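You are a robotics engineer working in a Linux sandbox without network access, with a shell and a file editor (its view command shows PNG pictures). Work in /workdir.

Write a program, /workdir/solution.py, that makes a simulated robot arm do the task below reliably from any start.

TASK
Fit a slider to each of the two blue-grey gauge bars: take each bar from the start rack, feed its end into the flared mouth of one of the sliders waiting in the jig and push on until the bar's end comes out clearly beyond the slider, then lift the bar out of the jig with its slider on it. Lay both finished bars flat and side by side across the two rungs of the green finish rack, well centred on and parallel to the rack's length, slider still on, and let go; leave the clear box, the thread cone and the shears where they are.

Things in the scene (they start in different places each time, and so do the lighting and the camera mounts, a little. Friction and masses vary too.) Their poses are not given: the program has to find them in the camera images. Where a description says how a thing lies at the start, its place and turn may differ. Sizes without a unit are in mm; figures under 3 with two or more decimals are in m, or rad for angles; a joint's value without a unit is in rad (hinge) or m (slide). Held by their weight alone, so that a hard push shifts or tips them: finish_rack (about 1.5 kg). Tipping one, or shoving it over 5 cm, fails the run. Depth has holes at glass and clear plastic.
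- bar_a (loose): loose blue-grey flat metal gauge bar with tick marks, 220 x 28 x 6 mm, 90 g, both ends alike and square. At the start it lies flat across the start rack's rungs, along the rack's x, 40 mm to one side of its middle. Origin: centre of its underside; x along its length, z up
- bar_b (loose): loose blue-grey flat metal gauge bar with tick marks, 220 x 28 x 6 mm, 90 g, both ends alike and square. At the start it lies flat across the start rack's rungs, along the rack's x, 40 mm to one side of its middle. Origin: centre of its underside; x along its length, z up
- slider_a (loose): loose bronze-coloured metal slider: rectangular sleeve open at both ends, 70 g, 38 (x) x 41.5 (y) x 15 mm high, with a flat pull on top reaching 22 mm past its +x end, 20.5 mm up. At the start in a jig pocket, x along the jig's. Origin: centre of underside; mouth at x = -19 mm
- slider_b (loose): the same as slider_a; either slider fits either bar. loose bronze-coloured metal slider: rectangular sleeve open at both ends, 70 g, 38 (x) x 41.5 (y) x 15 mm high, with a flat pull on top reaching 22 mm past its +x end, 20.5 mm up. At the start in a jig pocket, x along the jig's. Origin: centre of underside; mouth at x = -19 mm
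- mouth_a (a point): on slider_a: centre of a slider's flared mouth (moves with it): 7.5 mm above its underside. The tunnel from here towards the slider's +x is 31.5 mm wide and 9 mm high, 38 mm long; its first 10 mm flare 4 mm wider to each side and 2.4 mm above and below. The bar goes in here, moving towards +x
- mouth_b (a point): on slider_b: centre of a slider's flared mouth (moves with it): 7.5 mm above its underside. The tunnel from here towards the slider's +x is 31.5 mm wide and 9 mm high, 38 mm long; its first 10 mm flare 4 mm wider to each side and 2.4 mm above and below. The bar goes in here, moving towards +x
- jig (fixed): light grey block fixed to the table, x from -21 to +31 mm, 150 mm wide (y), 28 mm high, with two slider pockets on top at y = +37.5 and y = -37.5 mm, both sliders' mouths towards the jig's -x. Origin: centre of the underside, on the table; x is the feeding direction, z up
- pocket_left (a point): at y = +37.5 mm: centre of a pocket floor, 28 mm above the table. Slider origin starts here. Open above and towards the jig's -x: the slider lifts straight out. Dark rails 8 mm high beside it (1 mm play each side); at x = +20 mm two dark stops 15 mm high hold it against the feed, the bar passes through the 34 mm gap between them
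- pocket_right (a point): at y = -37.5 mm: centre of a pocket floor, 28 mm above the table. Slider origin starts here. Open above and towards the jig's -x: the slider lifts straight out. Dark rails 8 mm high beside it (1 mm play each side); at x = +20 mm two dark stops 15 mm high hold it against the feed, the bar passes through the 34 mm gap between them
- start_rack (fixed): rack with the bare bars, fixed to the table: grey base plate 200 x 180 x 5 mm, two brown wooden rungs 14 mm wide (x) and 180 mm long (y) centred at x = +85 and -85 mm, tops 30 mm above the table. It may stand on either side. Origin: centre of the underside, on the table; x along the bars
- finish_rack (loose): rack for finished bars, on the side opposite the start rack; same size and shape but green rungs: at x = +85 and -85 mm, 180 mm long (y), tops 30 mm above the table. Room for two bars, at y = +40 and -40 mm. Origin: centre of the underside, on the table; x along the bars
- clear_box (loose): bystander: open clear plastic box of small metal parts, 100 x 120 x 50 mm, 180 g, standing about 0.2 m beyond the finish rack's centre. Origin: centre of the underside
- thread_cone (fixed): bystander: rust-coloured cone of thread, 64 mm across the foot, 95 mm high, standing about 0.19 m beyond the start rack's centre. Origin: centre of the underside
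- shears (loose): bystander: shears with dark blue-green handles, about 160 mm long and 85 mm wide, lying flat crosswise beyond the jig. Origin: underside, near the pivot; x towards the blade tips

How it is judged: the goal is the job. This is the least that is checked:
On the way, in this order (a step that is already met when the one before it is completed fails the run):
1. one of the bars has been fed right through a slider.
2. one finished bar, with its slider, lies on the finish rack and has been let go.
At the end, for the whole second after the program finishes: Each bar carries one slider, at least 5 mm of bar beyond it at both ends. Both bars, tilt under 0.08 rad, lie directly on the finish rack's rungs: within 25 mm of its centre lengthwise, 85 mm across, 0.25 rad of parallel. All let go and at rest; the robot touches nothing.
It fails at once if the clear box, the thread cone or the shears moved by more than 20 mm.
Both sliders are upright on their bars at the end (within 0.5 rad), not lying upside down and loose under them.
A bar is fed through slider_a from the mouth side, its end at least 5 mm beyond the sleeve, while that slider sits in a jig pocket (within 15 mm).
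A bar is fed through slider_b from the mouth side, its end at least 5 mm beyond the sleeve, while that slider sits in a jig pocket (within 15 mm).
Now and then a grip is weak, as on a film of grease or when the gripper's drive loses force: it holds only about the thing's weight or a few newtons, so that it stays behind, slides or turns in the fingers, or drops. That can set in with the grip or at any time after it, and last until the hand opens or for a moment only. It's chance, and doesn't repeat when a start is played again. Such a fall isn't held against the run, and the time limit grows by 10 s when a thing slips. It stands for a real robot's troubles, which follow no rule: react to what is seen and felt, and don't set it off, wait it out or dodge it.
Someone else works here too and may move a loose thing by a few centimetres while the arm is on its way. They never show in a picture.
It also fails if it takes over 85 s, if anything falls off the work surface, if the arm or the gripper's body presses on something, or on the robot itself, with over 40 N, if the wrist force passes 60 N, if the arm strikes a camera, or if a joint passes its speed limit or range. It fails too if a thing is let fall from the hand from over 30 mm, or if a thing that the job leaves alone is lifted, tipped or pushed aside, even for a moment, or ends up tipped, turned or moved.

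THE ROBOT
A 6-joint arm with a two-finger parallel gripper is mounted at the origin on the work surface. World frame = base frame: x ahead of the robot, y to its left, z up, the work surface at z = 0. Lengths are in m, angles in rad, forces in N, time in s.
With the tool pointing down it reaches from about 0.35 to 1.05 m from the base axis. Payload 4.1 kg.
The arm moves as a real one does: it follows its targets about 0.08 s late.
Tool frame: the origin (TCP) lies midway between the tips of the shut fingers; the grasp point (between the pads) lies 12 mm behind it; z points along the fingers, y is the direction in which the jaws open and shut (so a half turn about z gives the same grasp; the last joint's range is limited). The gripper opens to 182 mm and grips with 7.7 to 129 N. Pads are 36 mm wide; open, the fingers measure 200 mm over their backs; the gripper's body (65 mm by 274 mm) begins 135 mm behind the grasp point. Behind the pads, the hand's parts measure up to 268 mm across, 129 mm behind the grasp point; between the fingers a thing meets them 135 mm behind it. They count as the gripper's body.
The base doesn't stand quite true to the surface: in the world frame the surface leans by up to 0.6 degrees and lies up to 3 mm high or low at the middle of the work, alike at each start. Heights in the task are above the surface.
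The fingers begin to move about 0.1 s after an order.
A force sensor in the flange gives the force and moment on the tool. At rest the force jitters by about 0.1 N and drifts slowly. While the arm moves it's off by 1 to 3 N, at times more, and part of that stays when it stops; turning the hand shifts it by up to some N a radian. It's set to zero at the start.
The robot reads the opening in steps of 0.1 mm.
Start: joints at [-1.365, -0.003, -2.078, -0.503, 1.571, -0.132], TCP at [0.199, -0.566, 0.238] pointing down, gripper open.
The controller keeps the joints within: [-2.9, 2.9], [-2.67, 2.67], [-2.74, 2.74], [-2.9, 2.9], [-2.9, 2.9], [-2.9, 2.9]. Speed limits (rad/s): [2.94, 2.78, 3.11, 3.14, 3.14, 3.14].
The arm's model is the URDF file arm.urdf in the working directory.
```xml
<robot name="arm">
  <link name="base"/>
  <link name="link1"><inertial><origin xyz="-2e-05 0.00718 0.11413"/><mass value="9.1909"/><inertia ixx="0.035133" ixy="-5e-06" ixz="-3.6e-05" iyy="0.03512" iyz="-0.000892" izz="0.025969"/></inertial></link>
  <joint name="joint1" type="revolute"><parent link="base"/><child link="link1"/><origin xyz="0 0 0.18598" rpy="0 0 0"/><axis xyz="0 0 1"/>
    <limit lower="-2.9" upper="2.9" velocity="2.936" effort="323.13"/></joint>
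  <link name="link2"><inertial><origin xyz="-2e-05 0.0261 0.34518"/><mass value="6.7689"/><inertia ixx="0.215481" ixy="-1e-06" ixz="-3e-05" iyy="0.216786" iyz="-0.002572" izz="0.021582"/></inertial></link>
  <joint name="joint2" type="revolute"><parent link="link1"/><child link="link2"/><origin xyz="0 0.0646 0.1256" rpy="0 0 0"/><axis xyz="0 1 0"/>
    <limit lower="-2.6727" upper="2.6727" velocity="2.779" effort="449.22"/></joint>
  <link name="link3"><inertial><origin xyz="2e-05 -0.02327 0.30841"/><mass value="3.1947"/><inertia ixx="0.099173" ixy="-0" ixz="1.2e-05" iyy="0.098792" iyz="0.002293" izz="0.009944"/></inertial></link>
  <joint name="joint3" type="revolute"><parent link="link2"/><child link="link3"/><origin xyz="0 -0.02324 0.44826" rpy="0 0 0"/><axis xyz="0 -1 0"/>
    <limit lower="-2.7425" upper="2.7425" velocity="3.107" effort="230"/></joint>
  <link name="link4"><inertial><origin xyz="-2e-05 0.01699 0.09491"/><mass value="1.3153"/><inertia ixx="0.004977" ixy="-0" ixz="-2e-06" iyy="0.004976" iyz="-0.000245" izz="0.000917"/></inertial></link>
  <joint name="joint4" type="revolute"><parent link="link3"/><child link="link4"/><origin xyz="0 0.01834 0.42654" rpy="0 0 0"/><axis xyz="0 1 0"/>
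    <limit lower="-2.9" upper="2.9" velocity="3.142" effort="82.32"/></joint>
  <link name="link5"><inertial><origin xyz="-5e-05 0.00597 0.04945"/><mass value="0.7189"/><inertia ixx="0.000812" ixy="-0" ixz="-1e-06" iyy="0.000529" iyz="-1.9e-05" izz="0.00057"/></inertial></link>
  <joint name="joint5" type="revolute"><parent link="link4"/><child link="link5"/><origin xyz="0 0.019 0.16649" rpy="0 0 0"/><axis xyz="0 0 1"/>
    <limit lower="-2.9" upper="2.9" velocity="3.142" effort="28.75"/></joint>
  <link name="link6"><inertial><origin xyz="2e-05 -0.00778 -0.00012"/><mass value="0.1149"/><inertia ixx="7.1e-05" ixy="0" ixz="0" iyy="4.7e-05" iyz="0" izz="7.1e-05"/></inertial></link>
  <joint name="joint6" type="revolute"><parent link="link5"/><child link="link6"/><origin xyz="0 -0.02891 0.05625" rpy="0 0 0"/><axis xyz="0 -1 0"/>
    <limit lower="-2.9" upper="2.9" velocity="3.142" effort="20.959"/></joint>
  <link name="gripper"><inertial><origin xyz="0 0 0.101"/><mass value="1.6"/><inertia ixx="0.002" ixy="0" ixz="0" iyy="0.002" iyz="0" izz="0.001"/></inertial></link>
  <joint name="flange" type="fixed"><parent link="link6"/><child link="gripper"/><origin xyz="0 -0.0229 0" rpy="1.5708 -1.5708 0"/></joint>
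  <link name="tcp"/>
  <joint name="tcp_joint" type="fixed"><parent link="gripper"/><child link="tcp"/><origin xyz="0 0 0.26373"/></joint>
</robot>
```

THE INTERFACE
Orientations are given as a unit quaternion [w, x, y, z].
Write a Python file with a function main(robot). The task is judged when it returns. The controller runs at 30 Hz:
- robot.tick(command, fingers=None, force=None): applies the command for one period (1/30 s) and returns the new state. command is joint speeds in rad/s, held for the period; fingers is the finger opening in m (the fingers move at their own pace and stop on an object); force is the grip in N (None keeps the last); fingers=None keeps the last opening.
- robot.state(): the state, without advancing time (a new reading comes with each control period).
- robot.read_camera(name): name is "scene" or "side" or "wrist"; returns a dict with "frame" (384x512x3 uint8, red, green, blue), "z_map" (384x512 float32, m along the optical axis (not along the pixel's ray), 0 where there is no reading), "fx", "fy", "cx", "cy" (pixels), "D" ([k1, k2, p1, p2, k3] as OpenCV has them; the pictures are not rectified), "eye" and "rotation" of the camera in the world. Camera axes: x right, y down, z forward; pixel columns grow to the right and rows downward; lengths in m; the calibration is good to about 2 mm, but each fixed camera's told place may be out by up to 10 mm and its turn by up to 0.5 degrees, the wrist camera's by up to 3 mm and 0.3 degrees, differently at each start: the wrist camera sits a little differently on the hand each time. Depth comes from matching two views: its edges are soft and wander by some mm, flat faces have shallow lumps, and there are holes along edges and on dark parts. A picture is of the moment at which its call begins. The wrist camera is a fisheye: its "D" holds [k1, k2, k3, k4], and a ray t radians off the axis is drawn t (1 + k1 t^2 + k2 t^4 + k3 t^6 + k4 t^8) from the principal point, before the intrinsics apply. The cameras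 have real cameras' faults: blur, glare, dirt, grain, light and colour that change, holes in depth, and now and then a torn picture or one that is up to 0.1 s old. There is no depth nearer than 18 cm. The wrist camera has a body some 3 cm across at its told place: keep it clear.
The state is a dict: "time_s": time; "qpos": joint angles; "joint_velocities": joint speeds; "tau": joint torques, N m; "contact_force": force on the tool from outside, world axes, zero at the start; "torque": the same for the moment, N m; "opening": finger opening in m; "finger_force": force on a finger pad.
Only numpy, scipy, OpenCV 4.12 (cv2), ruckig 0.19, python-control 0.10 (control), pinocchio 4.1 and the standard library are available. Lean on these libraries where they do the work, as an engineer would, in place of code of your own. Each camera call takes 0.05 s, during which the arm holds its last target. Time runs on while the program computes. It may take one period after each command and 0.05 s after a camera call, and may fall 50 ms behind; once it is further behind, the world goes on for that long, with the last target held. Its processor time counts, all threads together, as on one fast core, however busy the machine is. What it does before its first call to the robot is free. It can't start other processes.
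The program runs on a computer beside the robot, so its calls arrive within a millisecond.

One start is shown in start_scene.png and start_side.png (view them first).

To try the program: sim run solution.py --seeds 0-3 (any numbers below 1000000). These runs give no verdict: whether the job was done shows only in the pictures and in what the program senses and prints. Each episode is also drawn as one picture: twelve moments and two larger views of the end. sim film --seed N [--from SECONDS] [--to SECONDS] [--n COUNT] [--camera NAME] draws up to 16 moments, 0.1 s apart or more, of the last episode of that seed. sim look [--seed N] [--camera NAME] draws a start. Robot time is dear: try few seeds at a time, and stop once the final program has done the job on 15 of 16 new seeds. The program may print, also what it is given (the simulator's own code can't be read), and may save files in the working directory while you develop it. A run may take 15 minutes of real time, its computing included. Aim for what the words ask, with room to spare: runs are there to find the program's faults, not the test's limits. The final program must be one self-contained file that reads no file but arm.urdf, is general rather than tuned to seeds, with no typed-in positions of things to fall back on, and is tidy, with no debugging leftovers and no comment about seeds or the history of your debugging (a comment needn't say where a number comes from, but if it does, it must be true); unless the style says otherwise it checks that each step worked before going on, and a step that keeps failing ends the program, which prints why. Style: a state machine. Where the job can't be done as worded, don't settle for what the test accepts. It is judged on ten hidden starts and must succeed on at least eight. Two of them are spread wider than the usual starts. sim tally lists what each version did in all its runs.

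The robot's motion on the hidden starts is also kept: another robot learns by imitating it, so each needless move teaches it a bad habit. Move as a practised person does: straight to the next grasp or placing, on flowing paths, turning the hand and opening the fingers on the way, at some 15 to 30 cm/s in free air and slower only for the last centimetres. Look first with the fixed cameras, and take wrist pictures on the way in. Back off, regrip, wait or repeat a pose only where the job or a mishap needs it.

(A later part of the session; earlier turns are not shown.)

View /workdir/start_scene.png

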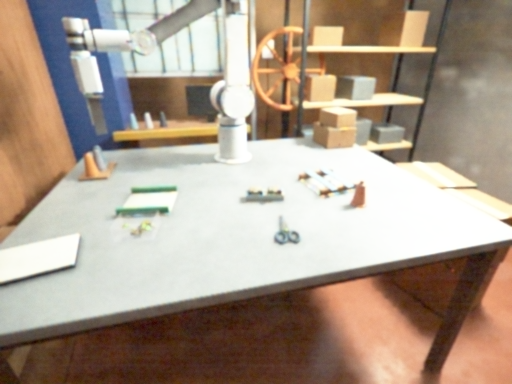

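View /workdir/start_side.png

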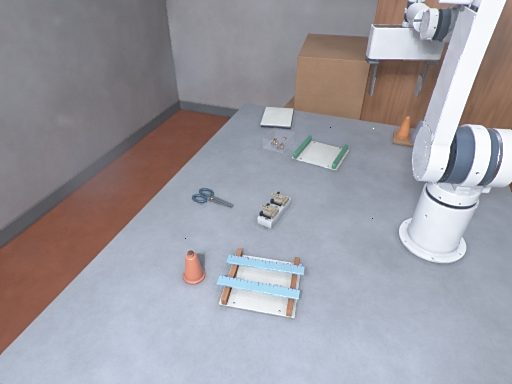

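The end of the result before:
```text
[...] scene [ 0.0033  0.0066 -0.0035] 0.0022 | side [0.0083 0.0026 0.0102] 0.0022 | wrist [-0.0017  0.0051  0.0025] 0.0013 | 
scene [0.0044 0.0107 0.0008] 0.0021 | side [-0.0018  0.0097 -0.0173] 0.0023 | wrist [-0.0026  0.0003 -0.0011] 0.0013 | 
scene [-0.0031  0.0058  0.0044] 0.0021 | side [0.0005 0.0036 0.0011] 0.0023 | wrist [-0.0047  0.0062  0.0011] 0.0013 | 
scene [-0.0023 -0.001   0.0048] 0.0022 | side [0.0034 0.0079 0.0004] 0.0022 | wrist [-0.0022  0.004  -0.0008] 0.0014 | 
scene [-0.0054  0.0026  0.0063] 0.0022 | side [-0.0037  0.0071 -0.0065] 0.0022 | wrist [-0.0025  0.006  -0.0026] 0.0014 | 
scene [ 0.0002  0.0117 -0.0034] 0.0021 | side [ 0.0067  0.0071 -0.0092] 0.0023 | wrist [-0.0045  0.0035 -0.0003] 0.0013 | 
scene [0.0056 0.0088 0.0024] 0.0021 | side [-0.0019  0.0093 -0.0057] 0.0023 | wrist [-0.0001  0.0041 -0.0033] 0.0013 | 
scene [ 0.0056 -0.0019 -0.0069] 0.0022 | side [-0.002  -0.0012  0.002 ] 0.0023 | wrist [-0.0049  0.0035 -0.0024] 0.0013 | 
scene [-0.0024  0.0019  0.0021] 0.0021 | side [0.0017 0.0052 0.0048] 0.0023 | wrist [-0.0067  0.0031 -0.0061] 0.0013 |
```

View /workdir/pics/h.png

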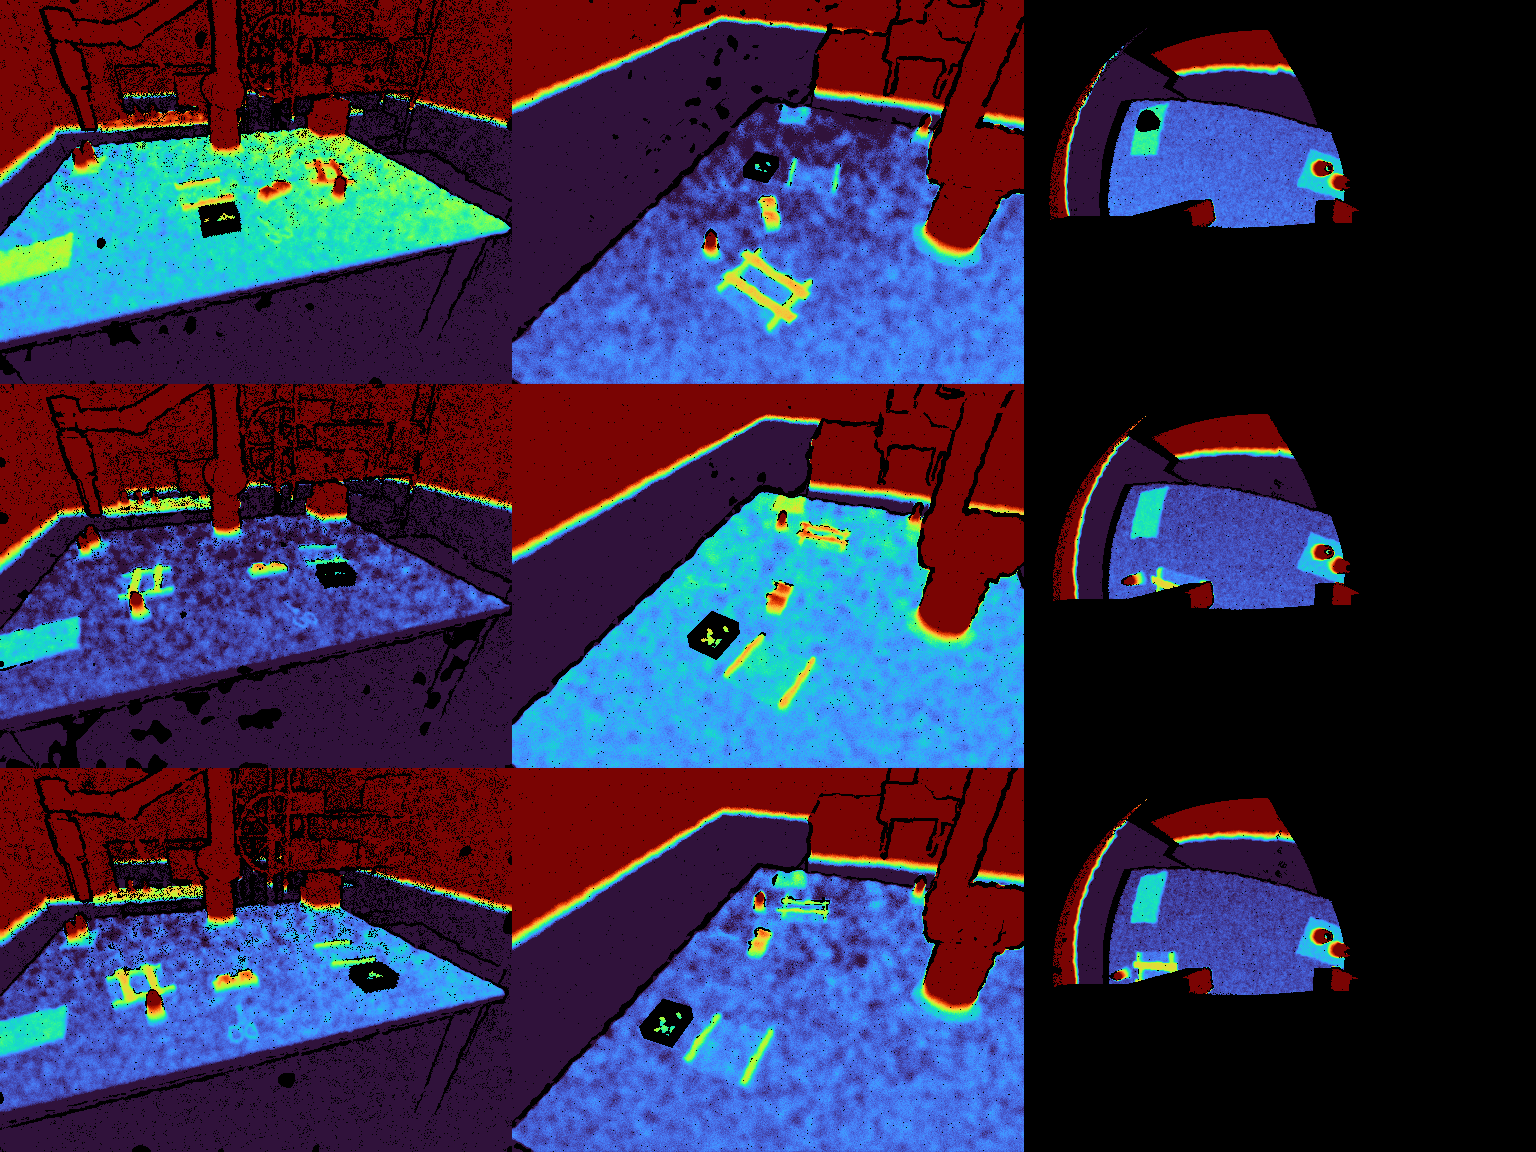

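```bash
cd /workdir; cat > dev/v2.py <<'E'
from common import *
fs=sorted(glob.glob('data/c0_*.pkl'))
def plane(P):
    P=P[(abs(P[:,2])<.03)&(P[:,0]>.2)&(P[:,0]<.9)&(abs(P[:,1])<.6)]
    for t in(.02,.008,.005,.004):
        A=np.c_[P[:,:2],np.ones(len(P))];co=np.linalg.lstsq(A,P[:,2],rcond=None)[0];P=P[abs(P[:,2]-A@co)<t]
    return co
ims=[]
for f in fs:
  o=pickle.load(open(f,'rb'));col=[]
  for c in('side','scene'):
    d=o[c][0];P=cloud(d);co=plane(P[d['z_map']>0]);h=P[...,2]-P[...,:2]@co[:2]-co[2]
    X,Y=np.meshgrid(np.arange(1.0,.35,-.0025),np.arange(.62,-.62,-.0025),indexing='ij')
    G=np.stack([X,Y,X*co[0]+Y*co[1]+co[2]+.033],-1);uv=proj(d,G).reshape(*X.shape,2).astype('f4')
    col.append(cv2.remap(d['frame'][...,::-1],uv[...,0],uv[...,1],cv2.INTER_CUBIC))
    if c=='side':
      hh=cv2.remap(np.where(d['z_map']>0,h,-1).astype('f4'),uv[...,0],uv[...,1],cv2.INTER_NEAREST)
      col.append(cv2.applyColorMap(np.uint8(np.clip((hh+.01)/.07,0,1)*255),cv2.COLORMAP_TURBO))
  ims.append(np.hstack(col))
cv2.imwrite('pics/t1.png',np.vstack(ims[:6]));cv2.imwrite('pics/t2.png',np.vstack(ims[6:]))
E
python3 dev/v2.py
```

View /workdir/pics/t1.png

View /workdir/pics/t2.png

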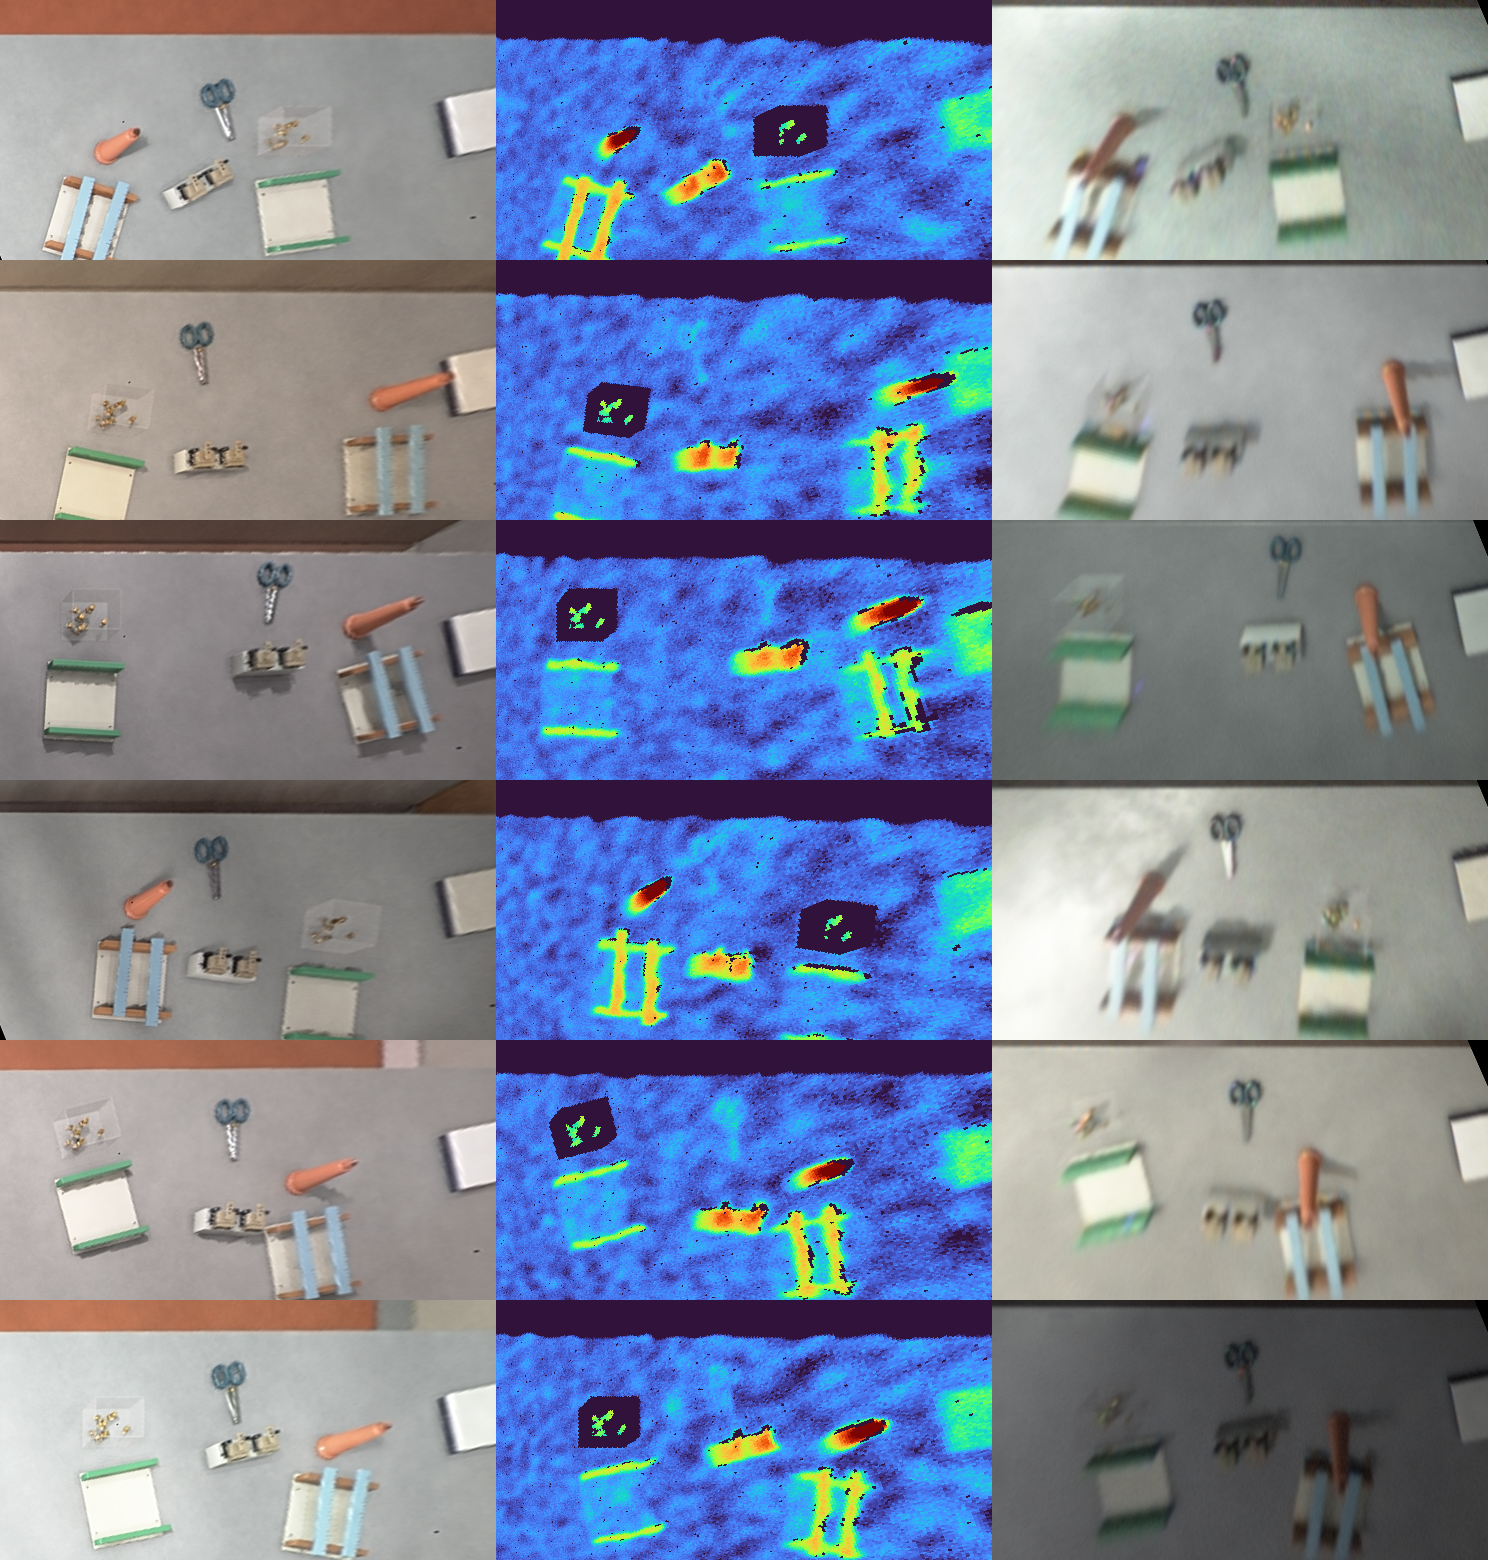

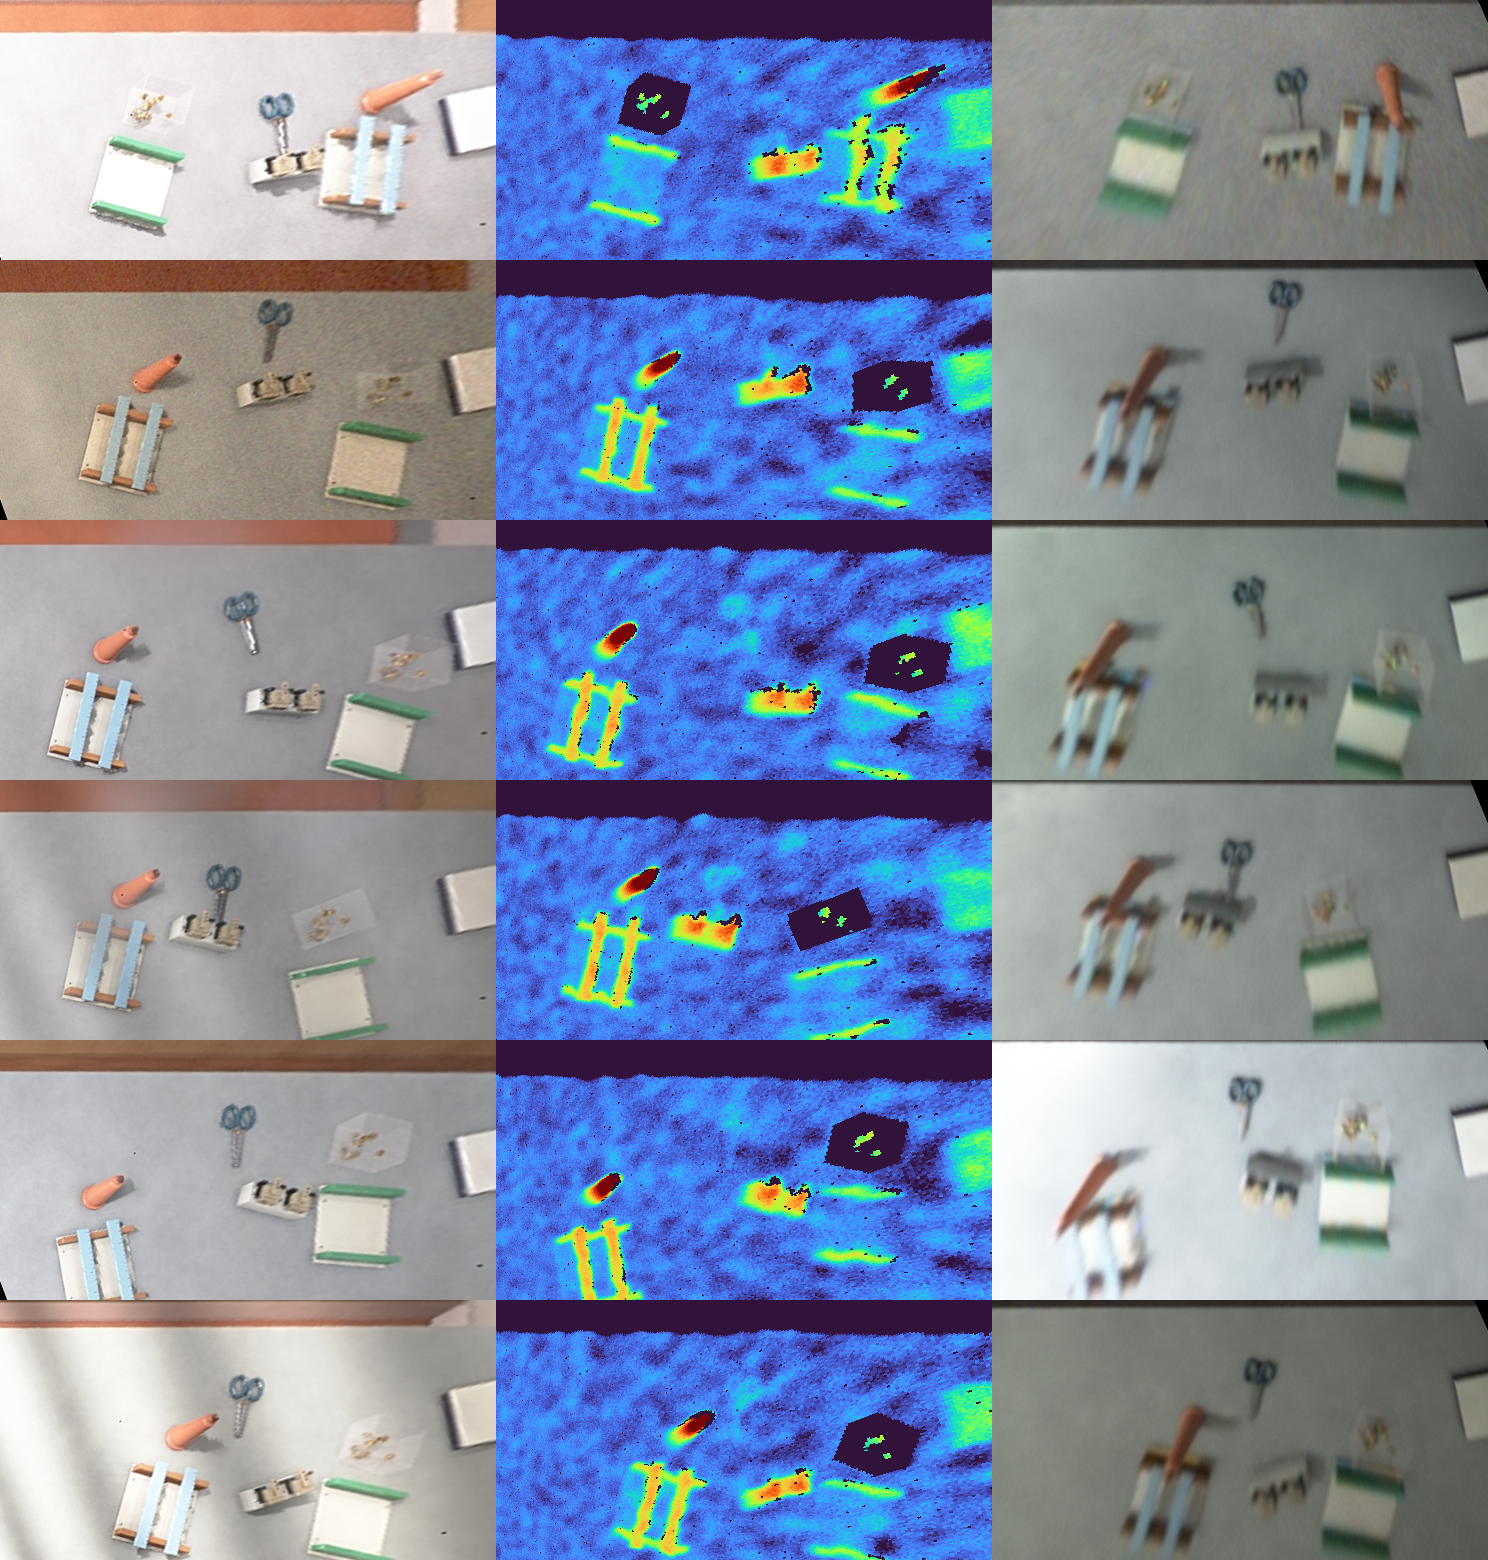

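```bash
cd /workdir; cat > dev/coarse.py <<'E'
from common import *
import time
CELL=.004
XS=np.arange(.2,1.0,CELL);YS=np.arange(-.7,.7,CELL)
def plane(P):
    P=P[(abs(P[:,2])<.03)&(P[:,0]>.2)&(P[:,0]<.9)&(abs(P[:,1])<.6)][::7]
    for t in(.02,.008,.005,.004):
        A=np.c_[P[:,:2],np.ones(len(P))];co=np.linalg.lstsq(A,P[:,2],rcond=None)[0];P=P[abs(P[:,2]-A@co)<t]
    return co
def maps(d):
    P=cloud(d);ok=d['z_map']>0;co=plane(P[ok]);h=P[...,2]-P[...,:2]@co[:2]-co[2]
    X,Y=np.meshgrid(XS,YS,indexing='ij')
    G=np.stack([X,Y,X*co[0]+Y*co[1]+co[2]+.034],-1);uv=proj(d,G).reshape(*X.shape,2).astype('f4')
    L=np.log(cv2.GaussianBlur(d['frame'].astype('f4'),(0,0),.7)+8)
    tab=ok&(abs(h)<.004)&(P[...,0]>.2)&(P[...,0]<.9)&(abs(P[...,1])<.6)
    L-=np.median(L[tab],0)
    L=cv2.remap(L,uv[...,0],uv[...,1],cv2.INTER_LINEAR)
    hh=cv2.remap(np.where(ok,h,0).astype('f4'),uv[...,0],uv[...,1],cv2.INTER_NEAREST)
    r,g,b=L.transpose(2,0,1)
    blue=np.clip(np.minimum(b-r,4*(b-g))/.2,0,1)*(g>-.3)
    green=np.clip(np.minimum(g-r,2*(g-b))/.25,0,1)
    return blue.astype('f4'),green.astype('f4'),hh,L
def tmpl(rects,yaw,n):
    a=(np.arange(2*n+1)-n)*CELL;X,Y=np.meshgrid(a,a,indexing='ij');c,s=np.cos(yaw),np.sin(yaw);u=c*X+s*Y;v=-s*X+c*Y
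    T=np.zeros_like(X)
    for x,y,l,w,wt in rects:
        m=np.clip((l/2-abs(u-x))/CELL+.5,0,1)*np.clip((w/2-abs(v-y))/CELL+.5,0,1);T+=wt*m/m.sum()
    return T.astype('f4')
def match(m,rects,n):
    best=(-9,)
    for yaw in np.arange(-np.pi/2,np.pi/2,.06):
        r=cv2.filter2D(m,-1,tmpl(rects,yaw,n),borderType=0);i,j=np.unravel_index(r.argmax(),r.shape)
        if r[i,j]>best[0]:best=(r[i,j],XS[i],YS[j],yaw)
    return np.array(best)
def find(d):
    blue,green,hh,L=maps(d)
    bars=match(blue,[(0,.04,.22,.028,.5),(0,-.04,.22,.028,.5),(0,0,.25,.13,-.5)],40)
    fin=match(green,[(.085,0,.014,.18,.5),(-.085,0,.014,.18,.5),(0,0,.22,.22,-.5)],40)
    X,Y=np.meshgrid(XS,YS,indexing='ij')
    tall=np.clip((hh-.01)/.015,0,1)*(hh<.065)*(1-blue)*(1-green)*(L[...,0]-L[...,1]<.25)
    for p in(bars,fin):
        c,s=np.cos(p[3]),np.sin(p[3]);u=c*(X-p[1])+s*(Y-p[2]);v=-s*(X-p[1])+c*(Y-p[2]);tall[(abs(u)<.12)&(abs(v)<.1)]=0
    jig=match(tall.astype('f4'),[(0,0,.052,.15,1.6),(0,0,.09,.19,-1.35)],30)
    return bars,fin,jig,(blue,green,tall)
if __name__=='__main__':
  ims=[]
  for f in sorted(glob.glob('data/c0_*.pkl')):
    o=pickle.load(open(f,'rb'))
    for c in('side','scene'):
        t=time.time();b,fi,j,m=find(o[c][0]);print(c.ljust(5),b,fi,j,round(time.time()-t,2))
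        ims.append(np.uint8(np.stack(m,-1)*255)[::-1,::-1])
  cv2.imwrite('pics/m.png',np.vstack([np.hstack(ims[i:i+4]) for i in range(0,24,4)]))
E
python3 dev/coarse.py
```

View /workdir/pics/m.png

```text
side  [ 0.6929  0.452   0.384  -0.3108] [ 0.8204  0.472  -0.136   0.1692] [0.8509 0.544  0.116  0.5292] 0.59
scene [ 0.3376  0.46    0.376  -0.3108] [ 0.759   0.504  -0.168   0.1692] [0.6818 0.564  0.096  0.5892] 0.56
side  [ 0.6529  0.476  -0.376   0.0492] [ 0.8817  0.428   0.372  -0.1908] [0.8241 0.504  0.092  0.0492] 0.58
scene [ 0.5657  0.464  -0.384   0.0492] [ 0.5703  0.456   0.348  -0.1908] [0.6362 0.524  0.072  0.1092] 0.58
side  [ 0.6807  0.568  -0.376   0.2292] [ 0.8788  0.556   0.408  -0.0708] [ 0.7921  0.652  -0.064   0.1092] 0.58
scene [ 0.6474  0.572  -0.384   0.2892] [ 0.7436  0.6     0.376  -0.0108] [ 0.617   0.684  -0.076   0.0492] 0.56
side  [ 0.6967  0.5     0.276  -0.0708] [ 0.8749  0.436  -0.204  -0.1308] [ 0.781   0.536   0.06   -0.0708] 0.57
scene [ 0.3611  0.492   0.264  -0.0708] [ 0.7087  0.464  -0.24   -0.0708] [ 0.5874  0.544   0.028  -0.4308] 0.57
side  [ 0.7124  0.472  -0.18    0.1692] [0.8743 0.588  0.364  0.2892] [ 0.8197  0.548   0.036  -0.0108] 0.56
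scene [ 0.6703  0.46   -0.184   0.1692] [0.7352 0.608  0.336  0.2892] [ 0.6251  0.56    0.02   -0.3108] 0.56
side  [ 0.603   0.472  -0.228  -0.1308] [0.8703 0.496  0.308  0.1692] [0.8382 0.628  0.004  0.2292] 0.54
scene [ 0.5778  0.452  -0.228  -0.1308] [0.7046 0.524  0.284  0.2292] [ 0.6529  0.648  -0.012   0.2292] 0.58
side  [ 0.2895  0.592  -0.324  -0.1308] [ 0.8624  0.548   0.272  -0.2508] [ 0.7953  0.588  -0.104   0.1692] 0.6
scene [ 0.6381  0.588  -0.336  -0.1308] [ 0.7564  0.588   0.236  -0.2508] [ 0.6225  0.62   -0.128   0.2292] 0.57
side  [ 0.7137  0.544   0.292  -0.2508] [ 0.88    0.492  -0.32   -0.1908] [ 0.79    0.68   -0.072   0.1692] 0.58
scene [ 0.5567  0.532   0.296  -0.2508] [ 0.7957  0.512  -0.34   -0.1908] [ 0.6939  0.692  -0.084   0.1692] 0.55
side  [ 0.7266  0.5     0.372  -0.2508] [ 0.8725  0.456  -0.328  -0.2508] [ 0.8069  0.544  -0.092  -0.0108] 0.57
scene [ 0.5561  0.472   0.38   -0.2508] [ 0.7918  0.468  -0.34   -0.3108] [ 0.6298  0.556  -0.104  -0.0708] 0.55
side  [ 0.6601  0.552   0.336  -0.2508] [ 0.8374  0.448  -0.232   0.2292] [ 0.8066  0.62    0.1    -0.1908] 0.59
scene [ 0.5022  0.548   0.336  -0.2508] [ 0.7771  0.484  -0.248   0.2292] [ 0.6561  0.644   0.08   -0.2508] 0.57
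side  [0.5706 0.428  0.356  0.1692] [ 0.8762  0.54   -0.284  -0.0708] [ 0.7805  0.6    -0.076  -0.2508] 0.57
scene [0.0564 0.452  0.368  0.1692] [ 0.7783  0.584  -0.288  -0.0708] [ 0.6218  0.64   -0.08   -0.4308] 0.56
side  [ 0.5044  0.48    0.208  -0.2508] [ 0.8764  0.448  -0.28   -0.1908] [ 0.7618  0.528  -0.088   0.2892] 0.58
scene [ 0.6252  0.468   0.196  -0.2508] [ 0.7781  0.464  -0.304  -0.2508] [ 0.6694  0.532  -0.1     0.4692] 0.58
```

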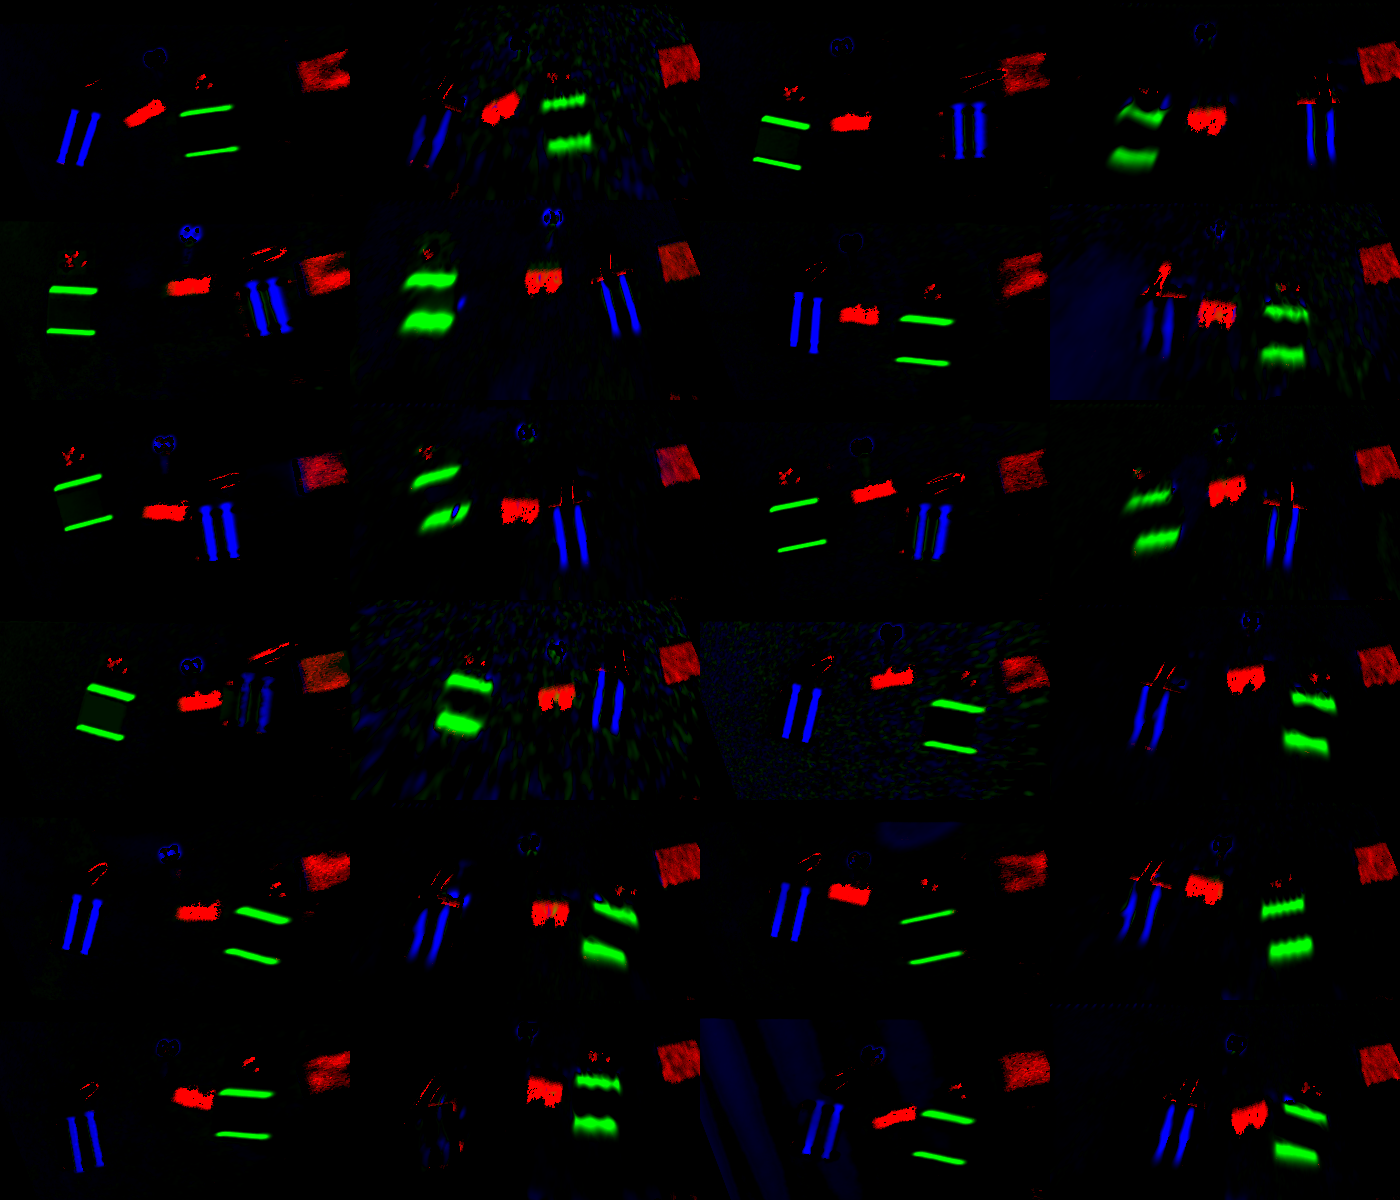

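```bash
cd /workdir; cat > dev/cap1.py <<'E'
import sys;sys.path.insert(0,'/workdir/dev')
from common import *
import coarse
from ruckig import Ruckig,InputParameter,OutputParameter,Result
DT=1/30
def Rdown(yaw): return Rot.from_euler('z',yaw).as_matrix()@np.diag([1.,-1,-1])
def ik(q,p,R):
    q=q.copy()
    for _ in range(4):
        a,B=fk(q);e=np.r_[p-a,pin.log3(R@B.T)]
        q+=np.linalg.solve(pin.computeFrameJacobian(M,Dd,q,TCP,pin.LOCAL_WORLD_ALIGNED),e)
    return q
def main(robot):
    side=robot.read_camera('side');bars,fin,jig,_=coarse.find(side);print(bars,fin,jig)
    s=robot.state();G={'q':np.array(s['qpos'])};p,R=fk(G['q']);G['x']=np.r_[p,np.arctan2(R[1,0],R[0,0])]
    log=[];pics=[]
    def snap(tag):
        s=robot.state();d=robot.read_camera('wrist');d['state']=s;d['tag']=tag;pics.append(d)
    def tick(x,**k):
        q=ik(G['q'],x[:3],Rdown(x[3]));s=robot.tick((q-G['q'])/DT,**k);G['q']=q;G['x']=x;log.append((x,q,s));return s
    def go(x,v=.3,tag=None,every=0,**k):
        o=Ruckig(4,DT);i=InputParameter(4);out=OutputParameter(4);i.current_position=G['x'];i.target_position=x
        i.max_velocity=[v,v,v,1];i.max_acceleration=[.8,.8,.8,3];i.max_jerk=[5,5,5,20];n=0
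        while True:
            r=o.update(i,out);tick(np.array(out.new_position),**k);out.pass_to_input(i);n+=1
            if every and n%every==0: snap(tag+'_mov')
            if r!=Result.Working:break
        for _ in range(8):tick(G['x'],**k)
        if tag:snap(tag)
    def at(o,dx,dy,z):
        c,s=np.cos(o[3]),np.sin(o[3]);return np.array([o[1]+c*dx-s*dy,o[2]+s*dx+c*dy,z,o[3]])
    sg=-np.sign(bars[2])
    if bars[2]>0: go(np.array([.45,-.1,.2,0]),fingers=.06)
    go(at(bars,-.005,.04*sg,.13),tag='bar130',fingers=.06)
    go(at(bars,-.005,.04*sg,.06),tag='bar60')
    go(at(bars,-.005,.04*sg,.025),tag='bar25')
    for _ in range(25):tick(G['x'],fingers=0.,force=40)
    snap('gripped')
    go(at(bars,-.005,.04*sg,.09),tag='lifted')
    go(at(jig,-.165,.0375*sg,.09),tag='jig90',every=12)
    go(at(jig,-.165,.0375*sg,.05),tag='jig50')
    go(at(jig,-.165,.0375*sg,.032),tag='jig32')
    go(at(jig,-.165,.0375*sg,.09))
    go(at(jig,-.05,.0375*sg,.09),tag='jigover')
    go(at(fin,-.005,.04*sg,.09),tag='fin90',every=12)
    go(at(fin,-.005,.04*sg,.04),tag='fin40')
    pickle.dump(dict(log=log,pics=pics,bars=bars,fin=fin,jig=jig,side=side),open('/workdir/data/c1_%d.pkl'%(side['eye'][2]*1e5),'wb'))
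E
sim run dev/cap1.py --seeds 0-2; ls data pics
```

```text
seed 0: ran (19.67 s, 0.53 s of it while the program computed)
  peaks (forces smoothed over 0.04 s; joint_speed as a share of its limit): {'wrist_N': 3.99, 'joint_speed': 0.43}
  printed:
    [ 0.6927  0.452   0.384  -0.3108] [ 0.8205  0.472  -0.136   0.1692] [0.831  0.54   0.12   0.5292]
seed 1: ran (17.97 s, 0.54 s of it while the program computed)
  peaks (forces smoothed over 0.04 s; joint_speed as a share of its limit): {'wrist_N': 4.1, 'joint_speed': 0.21}
  printed:
    [ 0.6792  0.568  -0.376   0.2292] [ 0.8797  0.556   0.408  -0.0708] [ 0.7904  0.652  -0.068   0.1092]
seed 2: ran (20.18 s, 0.55 s of it while the program computed)
  peaks (forces smoothed over 0.04 s; joint_speed as a share of its limit): {'wrist_N': 4.08, 'joint_speed': 0.3}
  printed:
    [ 0.7262  0.5     0.372  -0.2508] [ 0.8729  0.456  -0.328  -0.2508] [ 0.7315  0.544  -0.1    -0.0108]
seed 0 drawn, picture: /workdir/pics/film_19_0.png
seed 1 drawn, picture: /workdir/pics/film_19_1.png
seed 2 drawn, picture: /workdir/pics/film_19_2.png
3 run
data:
c0_77935.pkl
c0_78201.pkl
c0_79538.pkl
c0_79603.pkl
c0_80077.pkl
c0_80148.pkl
c0_80154.pkl
c0_80972.pkl
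c0_81830.pkl
c0_81970.pkl
c0_82163.pkl
c0_82626.pkl
c1_77935.pkl
c1_79538.pkl
c1_81830.pkl

pics:
all_scene.png
all_side.png
all_wrist.png
film_19_0.png
film_19_1.png
film_19_2.png
h.png
m.png
t1.png
t2.png
```

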